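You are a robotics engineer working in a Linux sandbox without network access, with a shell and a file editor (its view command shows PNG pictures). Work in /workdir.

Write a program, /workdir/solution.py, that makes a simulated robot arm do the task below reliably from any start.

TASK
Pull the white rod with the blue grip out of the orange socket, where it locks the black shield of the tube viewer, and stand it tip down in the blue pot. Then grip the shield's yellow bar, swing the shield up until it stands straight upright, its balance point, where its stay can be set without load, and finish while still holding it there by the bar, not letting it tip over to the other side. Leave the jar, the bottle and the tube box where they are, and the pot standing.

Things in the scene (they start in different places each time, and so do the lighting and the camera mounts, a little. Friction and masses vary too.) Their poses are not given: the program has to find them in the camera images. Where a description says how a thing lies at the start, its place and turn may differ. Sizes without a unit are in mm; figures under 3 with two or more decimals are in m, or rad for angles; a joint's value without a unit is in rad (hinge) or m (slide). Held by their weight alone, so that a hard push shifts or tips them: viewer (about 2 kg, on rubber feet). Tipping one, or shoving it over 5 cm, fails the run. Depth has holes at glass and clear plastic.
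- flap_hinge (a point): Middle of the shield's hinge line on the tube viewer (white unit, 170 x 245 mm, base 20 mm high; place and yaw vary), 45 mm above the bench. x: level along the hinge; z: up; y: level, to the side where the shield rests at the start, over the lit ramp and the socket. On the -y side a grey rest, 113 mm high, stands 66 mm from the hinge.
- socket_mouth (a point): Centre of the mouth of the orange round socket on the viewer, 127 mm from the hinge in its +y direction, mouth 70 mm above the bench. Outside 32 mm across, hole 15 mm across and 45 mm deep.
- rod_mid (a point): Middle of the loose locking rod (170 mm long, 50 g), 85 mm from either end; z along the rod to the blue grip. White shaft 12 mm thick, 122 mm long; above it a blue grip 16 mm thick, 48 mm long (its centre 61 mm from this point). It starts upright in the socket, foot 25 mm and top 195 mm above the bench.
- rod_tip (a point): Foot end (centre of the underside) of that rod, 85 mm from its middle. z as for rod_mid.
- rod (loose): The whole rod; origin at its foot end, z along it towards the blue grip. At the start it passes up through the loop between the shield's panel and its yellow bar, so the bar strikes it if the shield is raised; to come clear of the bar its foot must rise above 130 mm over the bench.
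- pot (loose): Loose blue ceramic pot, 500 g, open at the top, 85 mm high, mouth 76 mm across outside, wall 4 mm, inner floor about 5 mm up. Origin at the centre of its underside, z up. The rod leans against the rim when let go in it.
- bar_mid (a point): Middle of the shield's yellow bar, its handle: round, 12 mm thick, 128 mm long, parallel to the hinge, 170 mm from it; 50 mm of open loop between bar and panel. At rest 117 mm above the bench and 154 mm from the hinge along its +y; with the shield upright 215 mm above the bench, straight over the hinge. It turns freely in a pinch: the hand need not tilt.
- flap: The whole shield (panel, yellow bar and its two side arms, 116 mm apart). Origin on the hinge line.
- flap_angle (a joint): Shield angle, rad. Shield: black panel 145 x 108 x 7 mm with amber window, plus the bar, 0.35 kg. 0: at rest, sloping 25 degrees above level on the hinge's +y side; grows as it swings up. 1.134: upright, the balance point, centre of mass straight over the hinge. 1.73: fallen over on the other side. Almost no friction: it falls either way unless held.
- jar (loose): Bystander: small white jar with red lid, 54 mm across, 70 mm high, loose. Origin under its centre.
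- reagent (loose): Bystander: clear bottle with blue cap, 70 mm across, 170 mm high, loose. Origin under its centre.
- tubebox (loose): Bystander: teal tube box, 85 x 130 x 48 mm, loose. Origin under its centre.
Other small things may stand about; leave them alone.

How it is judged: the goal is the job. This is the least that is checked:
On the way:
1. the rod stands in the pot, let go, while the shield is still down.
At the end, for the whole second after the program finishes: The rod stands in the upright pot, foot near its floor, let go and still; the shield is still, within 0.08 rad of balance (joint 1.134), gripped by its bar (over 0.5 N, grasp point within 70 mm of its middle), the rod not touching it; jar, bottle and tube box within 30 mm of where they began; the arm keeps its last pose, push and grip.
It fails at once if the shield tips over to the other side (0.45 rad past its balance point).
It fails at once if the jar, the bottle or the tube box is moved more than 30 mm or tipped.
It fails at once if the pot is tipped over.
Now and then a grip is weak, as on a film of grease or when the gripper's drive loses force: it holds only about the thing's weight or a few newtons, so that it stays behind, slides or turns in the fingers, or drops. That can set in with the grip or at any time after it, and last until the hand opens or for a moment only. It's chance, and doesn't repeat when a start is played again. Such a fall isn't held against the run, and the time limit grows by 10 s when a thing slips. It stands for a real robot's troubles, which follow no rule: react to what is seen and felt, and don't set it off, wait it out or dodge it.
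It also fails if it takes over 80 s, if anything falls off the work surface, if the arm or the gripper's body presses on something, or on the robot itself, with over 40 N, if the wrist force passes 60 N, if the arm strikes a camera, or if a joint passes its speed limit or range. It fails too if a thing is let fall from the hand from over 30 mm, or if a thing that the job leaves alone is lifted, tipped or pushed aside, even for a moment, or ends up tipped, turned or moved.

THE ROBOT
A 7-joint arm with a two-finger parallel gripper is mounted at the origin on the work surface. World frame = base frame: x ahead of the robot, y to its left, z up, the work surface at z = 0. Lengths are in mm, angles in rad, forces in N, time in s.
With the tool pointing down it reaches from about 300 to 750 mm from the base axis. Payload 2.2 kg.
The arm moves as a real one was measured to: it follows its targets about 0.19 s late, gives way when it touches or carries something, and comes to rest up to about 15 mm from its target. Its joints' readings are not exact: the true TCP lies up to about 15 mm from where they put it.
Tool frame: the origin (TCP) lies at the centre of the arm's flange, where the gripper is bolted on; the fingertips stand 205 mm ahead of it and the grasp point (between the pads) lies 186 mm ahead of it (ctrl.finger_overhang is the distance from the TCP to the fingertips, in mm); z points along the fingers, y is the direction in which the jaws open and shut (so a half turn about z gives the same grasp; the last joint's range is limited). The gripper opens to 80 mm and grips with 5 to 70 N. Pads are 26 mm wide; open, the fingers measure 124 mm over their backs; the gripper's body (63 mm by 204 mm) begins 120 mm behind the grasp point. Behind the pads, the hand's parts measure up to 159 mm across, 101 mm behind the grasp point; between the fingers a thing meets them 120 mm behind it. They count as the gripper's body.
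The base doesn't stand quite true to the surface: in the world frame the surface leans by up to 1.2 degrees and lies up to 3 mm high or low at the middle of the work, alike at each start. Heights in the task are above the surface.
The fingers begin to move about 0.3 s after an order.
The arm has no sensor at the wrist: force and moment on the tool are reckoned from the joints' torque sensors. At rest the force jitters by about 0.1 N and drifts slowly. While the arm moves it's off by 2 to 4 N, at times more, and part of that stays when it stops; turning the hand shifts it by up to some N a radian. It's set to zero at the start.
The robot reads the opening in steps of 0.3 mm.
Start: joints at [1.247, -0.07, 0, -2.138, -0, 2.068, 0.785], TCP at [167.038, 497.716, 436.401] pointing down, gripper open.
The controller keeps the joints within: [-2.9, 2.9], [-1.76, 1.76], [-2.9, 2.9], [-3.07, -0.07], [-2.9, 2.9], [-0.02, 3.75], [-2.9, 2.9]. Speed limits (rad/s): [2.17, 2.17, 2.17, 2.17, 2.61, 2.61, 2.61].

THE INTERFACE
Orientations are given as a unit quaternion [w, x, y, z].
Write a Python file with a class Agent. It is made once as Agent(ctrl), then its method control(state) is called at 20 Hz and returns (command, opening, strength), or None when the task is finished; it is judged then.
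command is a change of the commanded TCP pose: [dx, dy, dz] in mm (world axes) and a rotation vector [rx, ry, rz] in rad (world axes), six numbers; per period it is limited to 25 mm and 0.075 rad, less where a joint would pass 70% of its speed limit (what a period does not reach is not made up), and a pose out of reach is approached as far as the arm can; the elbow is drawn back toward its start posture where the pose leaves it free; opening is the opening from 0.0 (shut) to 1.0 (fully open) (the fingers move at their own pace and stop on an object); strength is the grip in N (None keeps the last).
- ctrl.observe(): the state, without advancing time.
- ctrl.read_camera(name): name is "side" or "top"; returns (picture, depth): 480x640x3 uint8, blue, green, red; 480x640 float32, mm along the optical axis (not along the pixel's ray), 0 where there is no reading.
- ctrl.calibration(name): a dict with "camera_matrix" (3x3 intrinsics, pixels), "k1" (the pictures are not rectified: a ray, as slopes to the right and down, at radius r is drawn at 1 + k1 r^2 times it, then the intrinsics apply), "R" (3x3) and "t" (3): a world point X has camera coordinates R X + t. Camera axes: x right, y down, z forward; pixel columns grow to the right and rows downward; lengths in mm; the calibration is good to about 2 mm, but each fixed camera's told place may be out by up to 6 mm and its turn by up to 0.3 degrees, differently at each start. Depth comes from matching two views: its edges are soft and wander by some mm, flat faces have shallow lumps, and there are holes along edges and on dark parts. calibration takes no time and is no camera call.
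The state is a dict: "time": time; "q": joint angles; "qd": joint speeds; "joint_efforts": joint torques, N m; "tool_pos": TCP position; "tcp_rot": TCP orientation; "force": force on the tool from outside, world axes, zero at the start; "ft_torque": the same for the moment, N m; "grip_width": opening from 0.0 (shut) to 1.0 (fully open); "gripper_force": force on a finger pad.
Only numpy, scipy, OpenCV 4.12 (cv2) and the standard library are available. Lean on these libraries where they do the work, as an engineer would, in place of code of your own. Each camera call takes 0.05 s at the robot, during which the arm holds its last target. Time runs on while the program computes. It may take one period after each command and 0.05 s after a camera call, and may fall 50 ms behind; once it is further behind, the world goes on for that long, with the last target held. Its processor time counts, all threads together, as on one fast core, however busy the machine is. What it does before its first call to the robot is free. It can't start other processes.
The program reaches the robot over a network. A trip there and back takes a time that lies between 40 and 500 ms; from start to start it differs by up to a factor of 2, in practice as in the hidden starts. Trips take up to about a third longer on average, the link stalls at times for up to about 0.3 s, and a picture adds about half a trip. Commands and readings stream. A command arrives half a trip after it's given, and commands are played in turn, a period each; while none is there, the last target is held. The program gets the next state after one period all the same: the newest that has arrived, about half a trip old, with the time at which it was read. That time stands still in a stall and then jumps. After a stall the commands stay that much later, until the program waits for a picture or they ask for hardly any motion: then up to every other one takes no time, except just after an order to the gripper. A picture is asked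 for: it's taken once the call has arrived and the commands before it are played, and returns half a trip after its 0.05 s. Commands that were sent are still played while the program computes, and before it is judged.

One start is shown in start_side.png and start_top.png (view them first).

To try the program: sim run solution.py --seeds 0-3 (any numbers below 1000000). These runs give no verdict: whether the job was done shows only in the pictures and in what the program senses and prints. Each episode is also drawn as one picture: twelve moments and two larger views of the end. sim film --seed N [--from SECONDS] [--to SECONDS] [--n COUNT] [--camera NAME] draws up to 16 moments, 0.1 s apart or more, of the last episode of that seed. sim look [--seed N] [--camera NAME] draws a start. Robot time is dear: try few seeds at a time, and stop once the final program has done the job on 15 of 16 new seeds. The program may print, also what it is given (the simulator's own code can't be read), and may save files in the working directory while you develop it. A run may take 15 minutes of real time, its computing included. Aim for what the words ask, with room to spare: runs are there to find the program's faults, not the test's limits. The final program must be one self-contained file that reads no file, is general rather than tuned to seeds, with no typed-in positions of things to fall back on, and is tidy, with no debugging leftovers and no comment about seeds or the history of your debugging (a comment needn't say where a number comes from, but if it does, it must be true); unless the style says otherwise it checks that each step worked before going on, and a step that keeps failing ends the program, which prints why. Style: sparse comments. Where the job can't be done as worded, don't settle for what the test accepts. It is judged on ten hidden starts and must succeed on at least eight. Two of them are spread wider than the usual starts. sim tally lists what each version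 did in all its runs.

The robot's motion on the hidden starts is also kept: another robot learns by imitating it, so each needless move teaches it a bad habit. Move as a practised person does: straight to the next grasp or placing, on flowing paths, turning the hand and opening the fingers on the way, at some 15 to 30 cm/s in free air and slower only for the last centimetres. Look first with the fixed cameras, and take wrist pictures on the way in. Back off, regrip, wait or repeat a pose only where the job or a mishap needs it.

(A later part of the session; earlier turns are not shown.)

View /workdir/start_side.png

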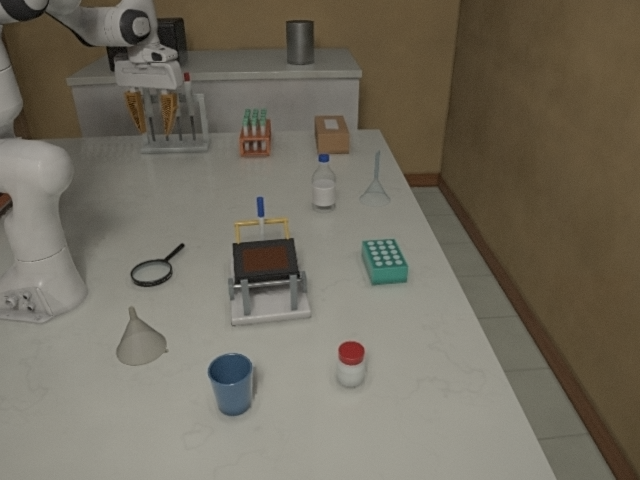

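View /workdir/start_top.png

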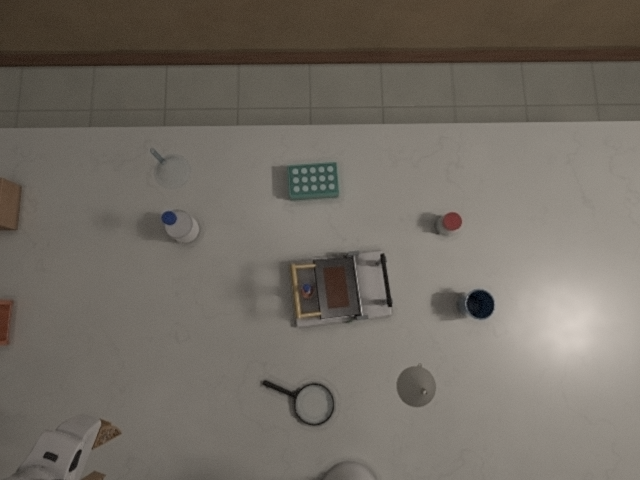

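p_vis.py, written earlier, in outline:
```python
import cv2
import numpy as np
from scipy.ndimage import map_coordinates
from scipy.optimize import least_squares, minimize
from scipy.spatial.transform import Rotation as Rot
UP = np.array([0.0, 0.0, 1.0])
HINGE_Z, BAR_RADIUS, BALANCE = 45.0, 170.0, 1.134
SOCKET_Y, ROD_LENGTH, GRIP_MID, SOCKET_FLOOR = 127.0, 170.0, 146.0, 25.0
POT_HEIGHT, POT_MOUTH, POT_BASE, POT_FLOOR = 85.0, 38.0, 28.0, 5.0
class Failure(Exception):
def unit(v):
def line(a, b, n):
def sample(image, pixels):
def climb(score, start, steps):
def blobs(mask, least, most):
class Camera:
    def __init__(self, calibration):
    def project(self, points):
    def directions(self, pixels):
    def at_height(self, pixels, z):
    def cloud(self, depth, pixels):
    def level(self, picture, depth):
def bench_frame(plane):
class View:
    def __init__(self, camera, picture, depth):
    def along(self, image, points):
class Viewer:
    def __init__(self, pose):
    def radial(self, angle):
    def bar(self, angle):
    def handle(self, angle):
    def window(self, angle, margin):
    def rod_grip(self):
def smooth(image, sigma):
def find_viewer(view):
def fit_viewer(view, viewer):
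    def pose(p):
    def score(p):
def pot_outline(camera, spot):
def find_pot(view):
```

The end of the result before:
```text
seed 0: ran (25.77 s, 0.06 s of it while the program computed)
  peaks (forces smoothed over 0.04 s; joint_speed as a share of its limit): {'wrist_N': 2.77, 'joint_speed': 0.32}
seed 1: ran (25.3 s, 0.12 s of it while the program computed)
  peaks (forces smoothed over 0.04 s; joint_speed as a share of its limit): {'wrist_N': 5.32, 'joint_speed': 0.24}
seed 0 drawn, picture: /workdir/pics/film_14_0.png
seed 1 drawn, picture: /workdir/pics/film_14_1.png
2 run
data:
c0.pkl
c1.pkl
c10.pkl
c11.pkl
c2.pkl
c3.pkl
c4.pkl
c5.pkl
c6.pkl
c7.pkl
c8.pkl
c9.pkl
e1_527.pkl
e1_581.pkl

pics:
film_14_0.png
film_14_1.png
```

```bash
cd /workdir; cat > v3.py <<'E'
import pickle
from p_vis import *
np.set_printoptions(precision=1,suppress=True,linewidth=200)
rows=[]
for f in('581','527'):
    d=pickle.load(open(f'data/e1_{f}.pkl','rb'));B,o=d['B']
    for st,p,q in d['log'][::5]:
        R=Rot.from_quat(st['tcp_rot'],scalar_first=True);Rc=Rot.from_quat(q)
        if f=='581' or st['time']<11: print('%.2f'%st['time'],p,st['tool_pos']-p,st['tool_pos']+R.apply([0,0,186])-p-Rc.apply([0,0,186]),np.degrees((R*Rc.inv()).as_rotvec()),st['force'],'%.1f %.1f'%(st['grip_width']*80,st['gripper_force']))
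    cams={n:Camera(c) for n,c in d['cal'].items()}
    for n,p,st in d['pics'][:2]: cams[n].level(*p)
    T=[]
    for n,p,st in d['pics'][1:]:
        R=Rot.from_quat(st['tcp_rot'],scalar_first=True);w=st['grip_width']*40
        pts=(st['tool_pos']+R.apply([[0,0,186],[0,w,205],[0,-w,205],[0,0,0]])-o)@B.T
        px=cams[n].project(pts);c=px[0].round().astype(int)+[0,-15 if n=='side' else 0]
        im=cv2.resize(cv2.getRectSubPix(p[0],(100,140),(c[0]-.5,c[1]-.5)),None,fx=4,fy=4,interpolation=cv2.INTER_CUBIC)
        for q in px: cv2.circle(im,tuple(((q-c+[50,70])*4+1.5).round().astype(int)),2,(0,0,255),-1)
        T.append(im)
    T.append(T[0]*0)
    cv2.imwrite(f'a{f}.png',np.vstack([np.hstack(T[:4]),np.hstack(T[4:8]),np.hstack(T[8:12])]))
E
python3 v3.py
```

View /workdir/a581.png

View /workdir/a527.png

```text
0.02 [167.3 497.8 436.3] [-0.  0.  0.] [-0.  0.  0.] [0. 0. 0.] [ 0.  0. -0.] 80.0 0.0
0.65 [174.2 492.4 436.2] [-7.   5.4  0.1] [-7.   5.4  0.1] [0.  0.  1.5] [-0.  -0.1  0. ] 80.0 0.0
0.90 [203.5 469.8 435.7] [-33.1  26.9   0.5] [-33.4  26.9   0.5] [0.  0.1 7.7] [-0.5  0.6  0.3] 80.0 0.0
1.15 [260.1 426.1 434.9] [-66.1  59.5  -2.2] [-67.6  58.4  -2.2] [-0.3  0.5 15.8] [-0.3  0.9 -1.2] 80.0 0.0
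1.40 [339.  365.  433.6] [-92.3  85.5  -3.3] [-95.8  84.   -3.3] [-0.3  1.2 22.6] [-0.4  2.8 -2.1] 80.0 0.0
1.65 [429.1 295.4 432.2] [-106.8   94.8   -1.4] [-111.    94.1   -1.3] [-0.1  1.5 26.6] [ 3.9  1.1 -2.4] 80.0 0.0
1.90 [516.4 227.9 430.8] [-115.8   85.3   -0.2] [-120.1   86.9   -0.2] [ 0.6  1.4 27.2] [ 3.1 -2.  -1.8] 80.0 0.0
2.15 [587.5 173.  429.7] [-108.8   65.1    3.7] [-109.2   66.6    3.7] [ 0.3  0.2 23.8] [ 2.5 -2.2 -2.7] 80.0 0.0
2.40 [633.2 137.6 429. ] [-81.1  40.9   3.1] [-77.6  40.8   3.2] [-0.3 -0.9 16.9] [ 2.6 -4.9 -2.7] 80.0 0.0
2.65 [652.3 122.9 428.7] [-45.1  16.    0. ] [-42.   14.4   0.1] [-0.6 -0.8  8.9] [ 4.8 -6.7 -1.3] 80.0 0.0
2.90 [654.5 121.2 428.7] [-15.8  -1.6  -2.8] [-13.5  -5.2  -2.7] [-1.1 -0.6  3. ] [ 3.4 -7.6 -1. ] 80.0 0.0
3.15 [654.5 121.2 428.7] [-5.5 -3.1 -4.3] [-3.8 -6.8 -4.2] [-1.1 -0.5  1.2] [ 4.4 -7.3 -1.9] 80.0 0.0
3.39 [654.5 121.2 428.7] [-4.3 -1.1 -3.9] [-2.9 -3.1 -3.9] [-0.6 -0.4  1. ] [ 3.9 -7.6 -0.9] 80.0 0.0
3.65 [654.5 121.2 428.7] [-3.5 -1.1 -4.4] [-2.5 -1.3 -4.3] [-0.  -0.3  0.8] [ 3.1 -7.4 -1.3] 80.0 0.0
3.90 [654.5 121.2 428.6] [-3.  -1.  -4.8] [-2.3  0.5 -4.8] [ 0.4 -0.2  0.7] [ 3.1 -7.7 -1.3] 80.0 0.0
4.53 [654.6 121.  417.8] [-2.6 -0.6  5.7] [-2.1  2.2  5.7] [ 0.9 -0.1  0.6] [ 2.9 -7.1 -1.1] 80.0 0.0
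4.79 [654.8 120.7 388.9] [-2.5  0.1 32.3] [-2.7  2.8 32.3] [0.8 0.1 0.6] [ 2.4 -6.8 -0.7] 80.0 0.0
5.03 [654.9 120.4 365.6] [-0.8 -0.  36.9] [-3.5  2.2 36.9] [0.7 0.8 0.5] [ 2.3 -6.8 -0.4] 80.0 0.0
5.29 [654.9 120.4 361.7] [ 0.7 -0.2  8.7] [-2.9  1.5  8.7] [0.5 1.1 0.5] [ 2.  -7.8 -0.5] 80.0 0.0
5.53 [654.9 120.4 361.7] [ 1.  -0.1 -2.2] [-2.9  1.4 -2.2] [0.5 1.2 0.5] [ 2.2 -7.8 -0.8] 80.0 0.0
5.79 [654.9 120.4 361.7] [ 1.3 -0.1 -2.6] [-2.5  1.5 -2.6] [0.5 1.2 0.5] [ 2.1 -7.7 -0.4] 80.0 0.0
6.03 [654.9 120.4 361.7] [ 1.3 -0.1 -2.9] [-2.5  1.5 -2.9] [0.5 1.2 0.5] [ 2.2 -7.6 -0.5] 80.0 0.0
6.29 [654.9 120.4 361.7] [ 1.4 -0.1 -3.2] [-2.4  1.5 -3.2] [0.5 1.2 0.5] [ 2.4 -7.6 -0.7] 80.0 0.0
6.73 [654.9 120.4 361.7] [ 1.5 -0.1 -3.5] [-2.4  1.5 -3.5] [0.5 1.2 0.5] [ 2.4 -7.4 -0.6] 80.0 0.0
6.98 [654.9 120.4 361.7] [ 1.5  0.  -3.7] [-2.4  1.6 -3.7] [0.5 1.2 0.5] [ 2.1 -7.2 -0.6] 73.0 0.0
7.22 [654.9 120.4 361.7] [ 1.5 -0.1 -3.8] [-2.4  1.5 -3.8] [0.5 1.2 0.5] [ 2.1 -7.1 -0.6] 49.4 0.0
7.48 [654.9 120.4 361.7] [ 1.5 -0.1 -4. ] [-2.4  1.5 -4. ] [0.5 1.2 0.5] [ 2.3 -7.3 -0.8] 24.0 0.0
7.72 [654.9 120.4 361.7] [ 1.7 -0.8 -4.1] [-2.2  0.5 -4.1] [0.4 1.2 0.4] [ 1.1 -7.2  0.8] 13.2 30.0
7.98 [654.9 120.4 361.7] [ 1.6 -0.8 -4.1] [-2.2  0.5 -4.1] [0.4 1.2 0.4] [ 1.3 -7.2  0.9] 13.2 30.0
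8.22 [654.9 120.4 361.7] [ 1.6 -0.8 -4.1] [-2.3  0.5 -4.1] [0.4 1.2 0.4] [ 1.4 -7.2  0.9] 13.2 30.0
8.48 [654.9 120.4 361.7] [ 1.6 -0.8 -4.1] [-2.3  0.5 -4.1] [0.4 1.2 0.4] [ 1.5 -7.2  0.8] 13.2 30.0
8.92 [654.9 120.5 369.6] [  1.7  -0.9 -12. ] [ -2.2   0.4 -12. ] [0.4 1.2 0.4] [ 1.5 -7.2  0.7] 13.2 30.0
9.17 [654.7 120.8 397.5] [  1.8  -1.1 -39.6] [ -2.    0.1 -39.6] [0.4 1.2 0.5] [ 1.2 -7.4 -2.7] 13.2 30.0
9.42 [654.5 121.3 438.7] [  1.1  -1.4 -67.5] [ -2.2  -0.  -67.5] [0.4 1.  0.5] [ 1.6 -8.  -4.4] 13.2 30.0
9.67 [654.2 121.7 476.3] [  0.8  -1.2 -64.7] [ -0.8   0.8 -64.7] [0.6 0.5 0.6] [ 1.8 -9.3 -0.8] 13.2 30.0
9.92 [654.1 121.9 496. ] [  0.6  -0.2 -49. ] [  0.2   2.5 -49. ] [0.8 0.1 0.6] [ 3.  -8.8  0.4] 13.2 30.0
10.17 [654.1 122.  498.7] [  0.2   0.1 -20. ] [  0.1   2.9 -20. ] [0.9 0.  0.7] [ 3.5 -6.6 -0.5] 13.2 30.0
10.42 [654.1 122.  498.7] [ 0.4  0.  -7.8] [ 0.5  2.9 -7.8] [ 0.9 -0.   0.7] [ 3.2 -7.7 -0.8] 13.2 30.0
10.66 [654.1 122.  498.7] [ 0.3 -0.  -7.5] [ 0.1  2.7 -7.6] [0.8 0.  0.7] [ 3.4 -7.5 -1.1] 13.2 30.0
10.92 [654.1 122.  498.7] [ 0.3 -0.  -7.6] [ 0.1  2.7 -7.6] [0.8 0.1 0.7] [ 3.3 -7.4 -1. ] 13.2 30.0
11.17 [654.1 121.9 498.7] [ 0.3  0.  -7.6] [ 0.1  2.7 -7.6] [0.8 0.1 0.7] [ 3.2 -7.4 -1. ] 13.2 30.0
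11.62 [653.7 117.5 498.6] [ 0.7  4.4 -7.5] [ 0.5  7.1 -7.5] [0.8 0.1 0.7] [ 3.2 -7.4 -1. ] 13.2 30.0
11.88 [651.9  98.8 498.1] [ 2.7 21.4 -7. ] [ 2.6 24.  -7.1] [0.8 0.1 0.5] [ 3.6 -7.  -1.3] 13.2 30.0
12.12 [648.6  62.8 497.2] [ 8.  46.3 -6.2] [ 7.9 48.6 -6.2] [ 0.7  0.  -0.4] [ 3.9 -6.5 -1.5] 13.2 30.0
12.37 [643.9  12.5 496. ] [15.2 69.1 -5.2] [14.6 71.  -5.2] [ 0.6  0.2 -1. ] [ 1.9 -4.7 -0. ] 13.2 30.0
12.62 [638.5 -44.9 494.6] [17.5 76.7 -4.2] [15.2 77.5 -4.2] [ 0.2  0.7 -1.1] [ 3.1 -5.4 -2.2] 13.2 30.0
12.88 [ 633.4 -100.5  493.2] [16.  74.4 -3.1] [12.2 74.2 -3.1] [-0.1  1.2 -1.1] [ 3.5 -6.9 -1.1] 13.2 30.0
13.12 [ 629.1 -145.8  492.1] [13.2 61.5 -3.2] [ 9.  60.4 -3.2] [-0.4  1.3 -1.1] [ 3.3 -6.8 -0.7] 13.2 30.0
13.38 [ 626.4 -174.9  491.4] [ 7.6 41.4 -2.6] [ 3.4 39.6 -2.5] [-0.6  1.3 -1. ] [ 1.  -7.4 -1.4] 13.2 30.0
13.62 [ 625.3 -187.1  491.1] [ 0.9 20.3 -2. ] [-3.2 18.3 -2. ] [-0.6  1.3 -0.9] [ 1.9 -7.9 -1.8] 13.2 30.0
13.87 [ 625.1 -188.5  491. ] [-3.1  5.9 -2.4] [-7.2  3.9 -2.4] [-0.6  1.3 -0.9] [ 2.3 -6.8 -1.3] 13.2 30.0
14.12 [ 625.1 -188.5  491. ] [-3.8  2.3 -3.2] [-8.   0.3 -3.2] [-0.6  1.3 -0.9] [ 1.7 -5.9 -1.3] 13.2 30.0
14.37 [ 625.1 -188.5  491. ] [-3.4  3.2 -3.4] [-7.5  1.7 -3.4] [-0.5  1.2 -0.7] [ 1.5 -6.3 -1.1] 13.2 30.0
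14.62 [ 625.1 -188.5  491. ] [-3.4  3.  -3.6] [-7.4  2.1 -3.6] [-0.3  1.2 -0.7] [ 1.5 -6.9 -1.2] 13.2 30.0
14.87 [ 625.1 -188.5  491. ] [-3.4  2.9 -3.7] [-7.2  2.4 -3.7] [-0.2  1.2 -0.7] [ 1.5 -6.9 -1.3] 13.2 30.0
15.32 [ 625.2 -188.6  482.6] [-3.4  2.9  4.5] [-7.1  2.9  4.5] [-0.   1.1 -0.7] [ 1.4 -7.1 -1.1] 13.2 30.0
15.57 [ 625.4 -189.   453.1] [-2.6  3.1 32.5] [-5.8  3.2 32.6] [ 0.   1.  -0.6] [ 1.2 -7.6 -0.9] 13.2 30.0
15.82 [ 625.6 -189.4  409.5] [ 0.6  2.2 57.1] [-2.   2.2 57.1] [ 0.   0.8 -0.6] [ 2.5 -6.4 -1.2] 13.2 30.0
16.07 [ 625.9 -189.9  369.7] [ 2.3  1.6 53.4] [-0.6  1.6 53.4] [ 0.   0.9 -0.6] [ 2.8 -5.8 -1.1] 13.2 30.0
16.32 [ 626.  -190.1  348.8] [ 2.2  1.4 31.2] [-1.3  1.5 31.3] [ 0.   1.1 -0.6] [ 1.  -6.7 -0.3] 13.2 30.0
16.57 [ 626.  -190.2  346. ] [1.7 1.3 4.9] [-2.1  1.4  4.9] [ 0.   1.2 -0.6] [ 3.4 -6.6 -2.1] 13.2 30.0
16.82 [ 626.  -190.2  346. ] [ 1.6  1.3 -1.6] [-2.1  1.5 -1.6] [ 0.1  1.1 -0.6] [ 2.4 -5.9 -2.3] 13.2 30.0
17.07 [ 626.  -190.2  346. ] [ 1.7  1.3 -1.6] [-1.7  1.7 -1.6] [ 0.1  1.  -0.6] [ 2.6 -6.1 -2. ] 13.2 30.0
17.32 [ 626.  -190.2  346. ] [ 1.7  1.2 -1.6] [-1.6  1.9 -1.6] [ 0.2  1.  -0.6] [ 2.5 -6.4 -2.2] 13.2 30.0
17.57 [ 626.  -190.2  346. ] [ 1.7  1.2 -1.7] [-1.6  2.1 -1.7] [ 0.3  1.  -0.6] [ 2.3 -6.9 -2.5] 13.2 30.0
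18.08 [ 626.  -190.2  346. ] [ 1.7  1.2 -1.7] [-1.5  2.4 -1.7] [ 0.4  1.  -0.6] [ 2.2 -6.7 -2.7] 13.2 30.0
18.33 [ 626.  -190.2  346. ] [ 1.7  1.2 -1.7] [-1.3  2.5 -1.7] [ 0.4  0.9 -0.6] [ 2.3 -7.1 -2.1] 20.2 0.0
18.58 [ 626.  -190.2  346. ] [ 1.8  1.2 -1.7] [-1.1  2.6 -1.7] [ 0.4  0.9 -0.6] [ 2.2 -7.2 -1.9] 44.5 0.0
18.83 [ 626.  -190.2  346. ] [ 1.8  1.2 -1.7] [-1.   2.7 -1.7] [ 0.5  0.9 -0.6] [ 2.  -7.1 -2.1] 69.2 0.0
19.08 [ 626.  -190.2  346. ] [ 1.8  1.2 -1.7] [-1.   2.8 -1.7] [ 0.5  0.9 -0.6] [ 2.3 -7.4 -2. ] 80.0 0.0
19.33 [ 626.  -190.2  346.2] [ 1.8  1.2 -1.8] [-1.   2.9 -1.8] [ 0.5  0.9 -0.6] [ 2.2 -7.3 -2.3] 80.0 0.0
19.78 [ 625.9 -190.   363.2] [  1.9   0.9 -18.8] [ -0.8   2.8 -18.8] [ 0.6  0.8 -0.6] [ 2.5 -7.1 -2.1] 80.0 0.0
20.03 [ 625.6 -189.5  408.3] [  2.4   0.5 -61.3] [  0.5   2.2 -61.3] [ 0.5  0.6 -0.6] [ 2.1 -6.4 -3.2] 80.0 0.0
20.28 [ 625.4 -189.   445. ] [  3.8   0.4 -64.4] [  4.3   1.8 -64.4] [ 0.4 -0.1 -0.5] [ 2.2 -7.8 -3. ] 80.0 0.0
20.53 [ 625.4 -188.9  451. ] [  2.    1.3 -22.1] [  3.7   2.8 -22.1] [ 0.5 -0.5 -0.5] [ 4.7 -8.2 -1. ] 80.0 0.0
20.77 [ 626.  -184.2  450.2] [ 0.2 -3.1 -3.4] [ 2.4 -1.5 -3.4] [ 0.5 -0.7 -0.4] [ 4.8 -6.7 -1.3] 80.0 0.0
21.03 [ 628.8 -164.3  446.8] [ -2.3 -21.4  -0.1] [ -0.4 -19.6  -0.1] [ 0.6 -0.6 -0.3] [ 4.3 -7.1 -1.4] 73.7 0.0
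21.27 [ 634.1 -125.8  440.3] [ -4.7 -49.8   6.3] [ -2.6 -47.    6.3] [ 0.9 -0.6  0.4] [ 3.4 -7.4  0. ] 50.4 0.0
21.53 [641.4 -72.1 431.1] [ -5.8 -71.7  10.3] [ -5.6 -67.7  10.3] [ 1.2 -0.1  0.5] [ 2.6 -6.5 -1.7] 44.2 0.0
21.78 [649.8 -10.8 420.6] [ -7.4 -81.2  12.6] [ -9.8 -76.8  12.6] [1.4 0.7 0.6] [ 4.  -5.7 -1.4] 44.2 0.0
22.02 [658.   48.5 410.5] [-10.3 -81.4  15. ] [-13.2 -77.4  15. ] [1.2 0.9 0.7] [ 1.9 -7.1 -0.5] 43.8 0.0
22.28 [664.6  96.8 402.2] [-13.  -66.3  11.5] [-16.2 -62.8  11.5] [1.1 1.  0.7] [ 1.7 -6.1 -1.3] 43.8 0.0
22.53 [668.9 128.  396.9] [-14.9 -45.5   6. ] [-18.7 -42.6   6. ] [0.9 1.2 0.7] [ 3.1 -6.5 -1. ] 44.2 0.0
22.78 [670.7 141.  394.7] [-11.9 -22.5   2.1] [-15.2 -19.9   2.1] [0.8 1.  0.7] [ 3.7 -7.1 -2. ] 44.2 0.0
23.03 [670.9 142.5 394.5] [-8.  -5.8 -1.6] [-10.9  -2.8  -1.6] [0.9 0.9 0.6] [ 2.9 -7.9 -0.4] 44.2 0.0
23.28 [670.9 142.5 394.5] [-5.9 -2.1 -2.6] [-8.4  1.  -2.7] [1.  0.8 0.6] [ 2.2 -7.8 -0.8] 44.2 0.0
23.53 [670.9 142.5 394.5] [-5.2 -3.1 -2.3] [-7.3 -0.6 -2.4] [0.8 0.7 0.5] [ 2.4 -7.2 -0.6] 44.2 0.0
23.77 [670.9 142.5 394.5] [-5.2 -2.9 -2.3] [-7.2 -1.  -2.4] [0.6 0.6 0.5] [ 2.3 -7.7 -0.6] 44.2 0.0
0.03 [167.2 497.8 436.3] [-0.  0.  0.] [-0.  0.  0.] [0. 0. 0.] [ 0. -0.  0.] 80.0 0.0
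0.58 [172.  493.  436.1] [-4.8  4.8  0.2] [-4.8  4.8  0.2] [0.  0.  0.9] [-0.  0. -0.] 80.0 0.0
0.83 [191.9 472.7 435.5] [-21.8  24.    0.6] [-22.1  24.    0.6] [0.  0.1 4.1] [-1.   1.  -0.1] 80.0 0.0
1.08 [230.5 433.6 434.1] [-41.6  52.4  -2.4] [-43.1  51.   -2.4] [-0.4  0.5  8.6] [-1.2  1.3  1. ] 80.0 0.0
1.33 [284.3 379.  432.3] [-56.6  74.4  -2.8] [-60.2  72.4  -2.8] [-0.6  1.2 12.1] [0.1 1.  2.4] 80.0 0.0
1.58 [345.7 316.7 430.1] [-65.9  84.7  -0.9] [-70.7  82.7  -0.8] [-0.5  1.6 14.3] [ 0.   2.1 -0.1] 80.0 0.0
1.83 [405.2 256.3 428.1] [-64.7  79.5   0.2] [-69.9  78.1   0.3] [-0.3  1.7 14.2] [-3.8  0.3 -0.4] 80.0 0.0
2.08 [453.6 207.2 426.4] [-57.1  61.3   1. ] [-61.7  62.1   1. ] [ 0.3  1.5 12.1] [-1.8  0.8 -1.4] 80.0 0.0
2.33 [484.8 175.5 425.3] [-46.8  35.1   0.8] [-50.2  38.    0.8] [0.9 1.1 8.5] [-3.   0.9 -0.8] 80.0 0.0
2.58 [497.8 162.3 424.9] [-27.1  13.    0.3] [-29.1  14.1   0.2] [0.3 0.6 4.6] [-3.1  1.6 -0.9] 80.0 0.0
2.83 [499.4 160.8 424.8] [-9.8 -1.4 -1.7] [-11.1  -2.6  -1.7] [-0.4  0.4  1.8] [-3.9  2.6 -1.5] 80.0 0.0
3.08 [499.4 160.8 424.8] [-4.6 -3.8 -2.6] [-5.6 -6.1 -2.6] [-0.7  0.3  1.1] [-4.8  2.1 -0.5] 80.0 0.0
3.33 [499.4 160.8 424.8] [-4.7 -2.5 -2.4] [-5.5 -5.2 -2.4] [-0.8  0.3  1.1] [-4.8  2.1 -0.6] 80.0 0.0
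3.58 [499.4 160.8 424.8] [-4.6 -2.7 -2.2] [-5.3 -5.7 -2.1] [-0.9  0.2  1.1] [-4.4  2.6 -0.7] 80.0 0.0
3.83 [499.4 160.8 424.8] [-4.6 -2.8 -2.1] [-5.2 -6.  -2. ] [-1.   0.2  1. ] [-4.5  2.8 -1.2] 80.0 0.0
4.39 [499.4 160.7 413.9] [-4.7 -2.6  8.7] [-5.2 -6.2  8.8] [-1.1  0.2  1. ] [-4.7  3.  -1.2] 80.0 0.0
4.64 [499.6 160.3 385.1] [-3.5 -1.8 33.6] [-4.2 -6.  33.7] [-1.3  0.2  1. ] [-4.8  2.   0.1] 80.0 0.0
4.89 [499.8 160.1 361.7] [-0.3 -0.4 34.9] [-0.8 -4.8 35. ] [-1.4  0.2  0.8] [-3.1  1.2  2.2] 80.0 0.0
5.14 [499.8 160.  357.8] [ 0.5 -0.1  9. ] [-0.9 -5.2  9.1] [-1.6  0.5  0.7] [-2.   1.8  1.8] 80.0 0.0
5.39 [499.8 160.  357.8] [ 1.3 -0.1 -0.8] [-0.5 -5.4 -0.7] [-1.6  0.6  0.6] [-2.5  2.5  2.3] 80.0 0.0
5.64 [499.8 160.  357.8] [ 1.5 -0.2 -0.7] [-0.2 -5.4 -0.6] [-1.6  0.5  0.6] [-2.8  2.2  2.6] 80.0 0.0
5.89 [499.8 160.  357.8] [ 1.5 -0.1 -0.7] [-0.2 -5.3 -0.6] [-1.6  0.5  0.6] [-3.   2.1  2.7] 80.0 0.0
6.14 [499.8 160.  357.8] [ 1.5 -0.1 -0.8] [-0.2 -5.2 -0.6] [-1.6  0.5  0.6] [-3.1  2.1  2.7] 80.0 0.0
6.55 [499.8 160.  357.8] [ 1.5 -0.2 -0.8] [-0.2 -5.2 -0.7] [-1.5  0.5  0.6] [-3.1  2.3  2.7] 80.0 0.0
6.80 [499.8 160.  357.8] [ 1.5 -0.1 -0.8] [-0.3 -5.1 -0.7] [-1.5  0.5  0.6] [-3.   2.3  2.6] 71.0 0.0
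7.05 [499.8 160.  357.8] [ 1.5 -0.2 -0.8] [-0.3 -5.1 -0.7] [-1.5  0.6  0.6] [-3.   2.2  2.7] 46.3 0.0
7.30 [499.8 160.  357.8] [ 1.5 -0.2 -0.8] [-0.3 -5.1 -0.7] [-1.5  0.6  0.6] [-2.9  1.3  2.9] 21.2 0.5
7.55 [499.8 160.  357.8] [ 3.2 -5.6 -0.8] [  1.4 -10.5  -0.6] [-1.5  0.5 -0. ] [-4.6  1.   4.6] 13.2 30.0
7.80 [499.8 160.  357.8] [ 3.  -5.  -0.8] [ 1.3 -9.9 -0.7] [-1.5  0.5  0. ] [-3.5 -0.5  4.6] 13.2 30.0
8.05 [499.8 160.  357.8] [ 3.  -5.  -0.8] [ 1.3 -9.8 -0.7] [-1.5  0.6  0. ] [-3.5 -0.6  4.8] 13.2 30.0
8.30 [499.8 160.  357.9] [ 3.  -5.1 -0.8] [ 1.3 -9.8 -0.7] [-1.5  0.6  0. ] [-3.5 -0.7  5. ] 13.2 30.0
8.71 [499.8 160.1 365.8] [ 3.1 -5.2 -8.7] [  1.3 -10.   -8.6] [-1.5  0.6  0. ] [-3.6 -0.7  5.1] 13.2 30.0
8.96 [499.6 160.4 393.7] [  3.3  -5.5 -36.3] [  1.6 -10.2 -36.2] [-1.5  0.5  0. ] [-3.7 -0.6  0.6] 13.2 30.0
9.21 [499.3 160.9 434.9] [  3.6  -5.8 -65. ] [  2.1 -10.4 -64.9] [-1.4  0.4  0. ] [-3.3 -1.8 -0. ] 13.2 30.0
9.46 [499.  161.4 472.5] [  3.9  -4.2 -61.7] [  3.2  -8.5 -61.6] [-1.3  0.2  0.1] [-2.3  0.2 -1. ] 13.2 30.0
9.71 [498.9 161.6 492.2] [  2.4  -0.4 -36. ] [  4.1  -3.9 -35.9] [-1.1 -0.5  0.5] [-1.9  2.3  0.8] 13.2 30.0
9.96 [498.8 161.6 494.8] [  1.6  -0.4 -12.9] [  3.7  -3.8 -12.8] [-1.1 -0.7  0.4] [-4.6  0.2 -1. ] 13.2 30.0
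10.21 [498.8 161.6 494.8] [ 1.8 -0.2 -7.8] [ 3.9 -3.7 -7.7] [-1.1 -0.6  0.4] [-3.8  0.1 -1. ] 13.2 30.0
10.46 [498.8 161.6 494.8] [ 1.8 -0.2 -7.8] [ 3.6 -3.8 -7.7] [-1.1 -0.6  0.4] [-3.7  0.1 -0.9] 13.2 30.0
10.71 [498.8 161.6 494.8] [ 1.8 -0.2 -7.8] [ 3.6 -3.9 -7.7] [-1.1 -0.6  0.4] [-3.6  0.2 -0.9] 13.2 30.0
10.96 [498.8 161.6 494.8] [ 1.7 -0.2 -7.8] [ 3.6 -3.9 -7.7] [-1.1 -0.6  0.4] [-3.5  0.2 -0.9] 13.2 30.0
```

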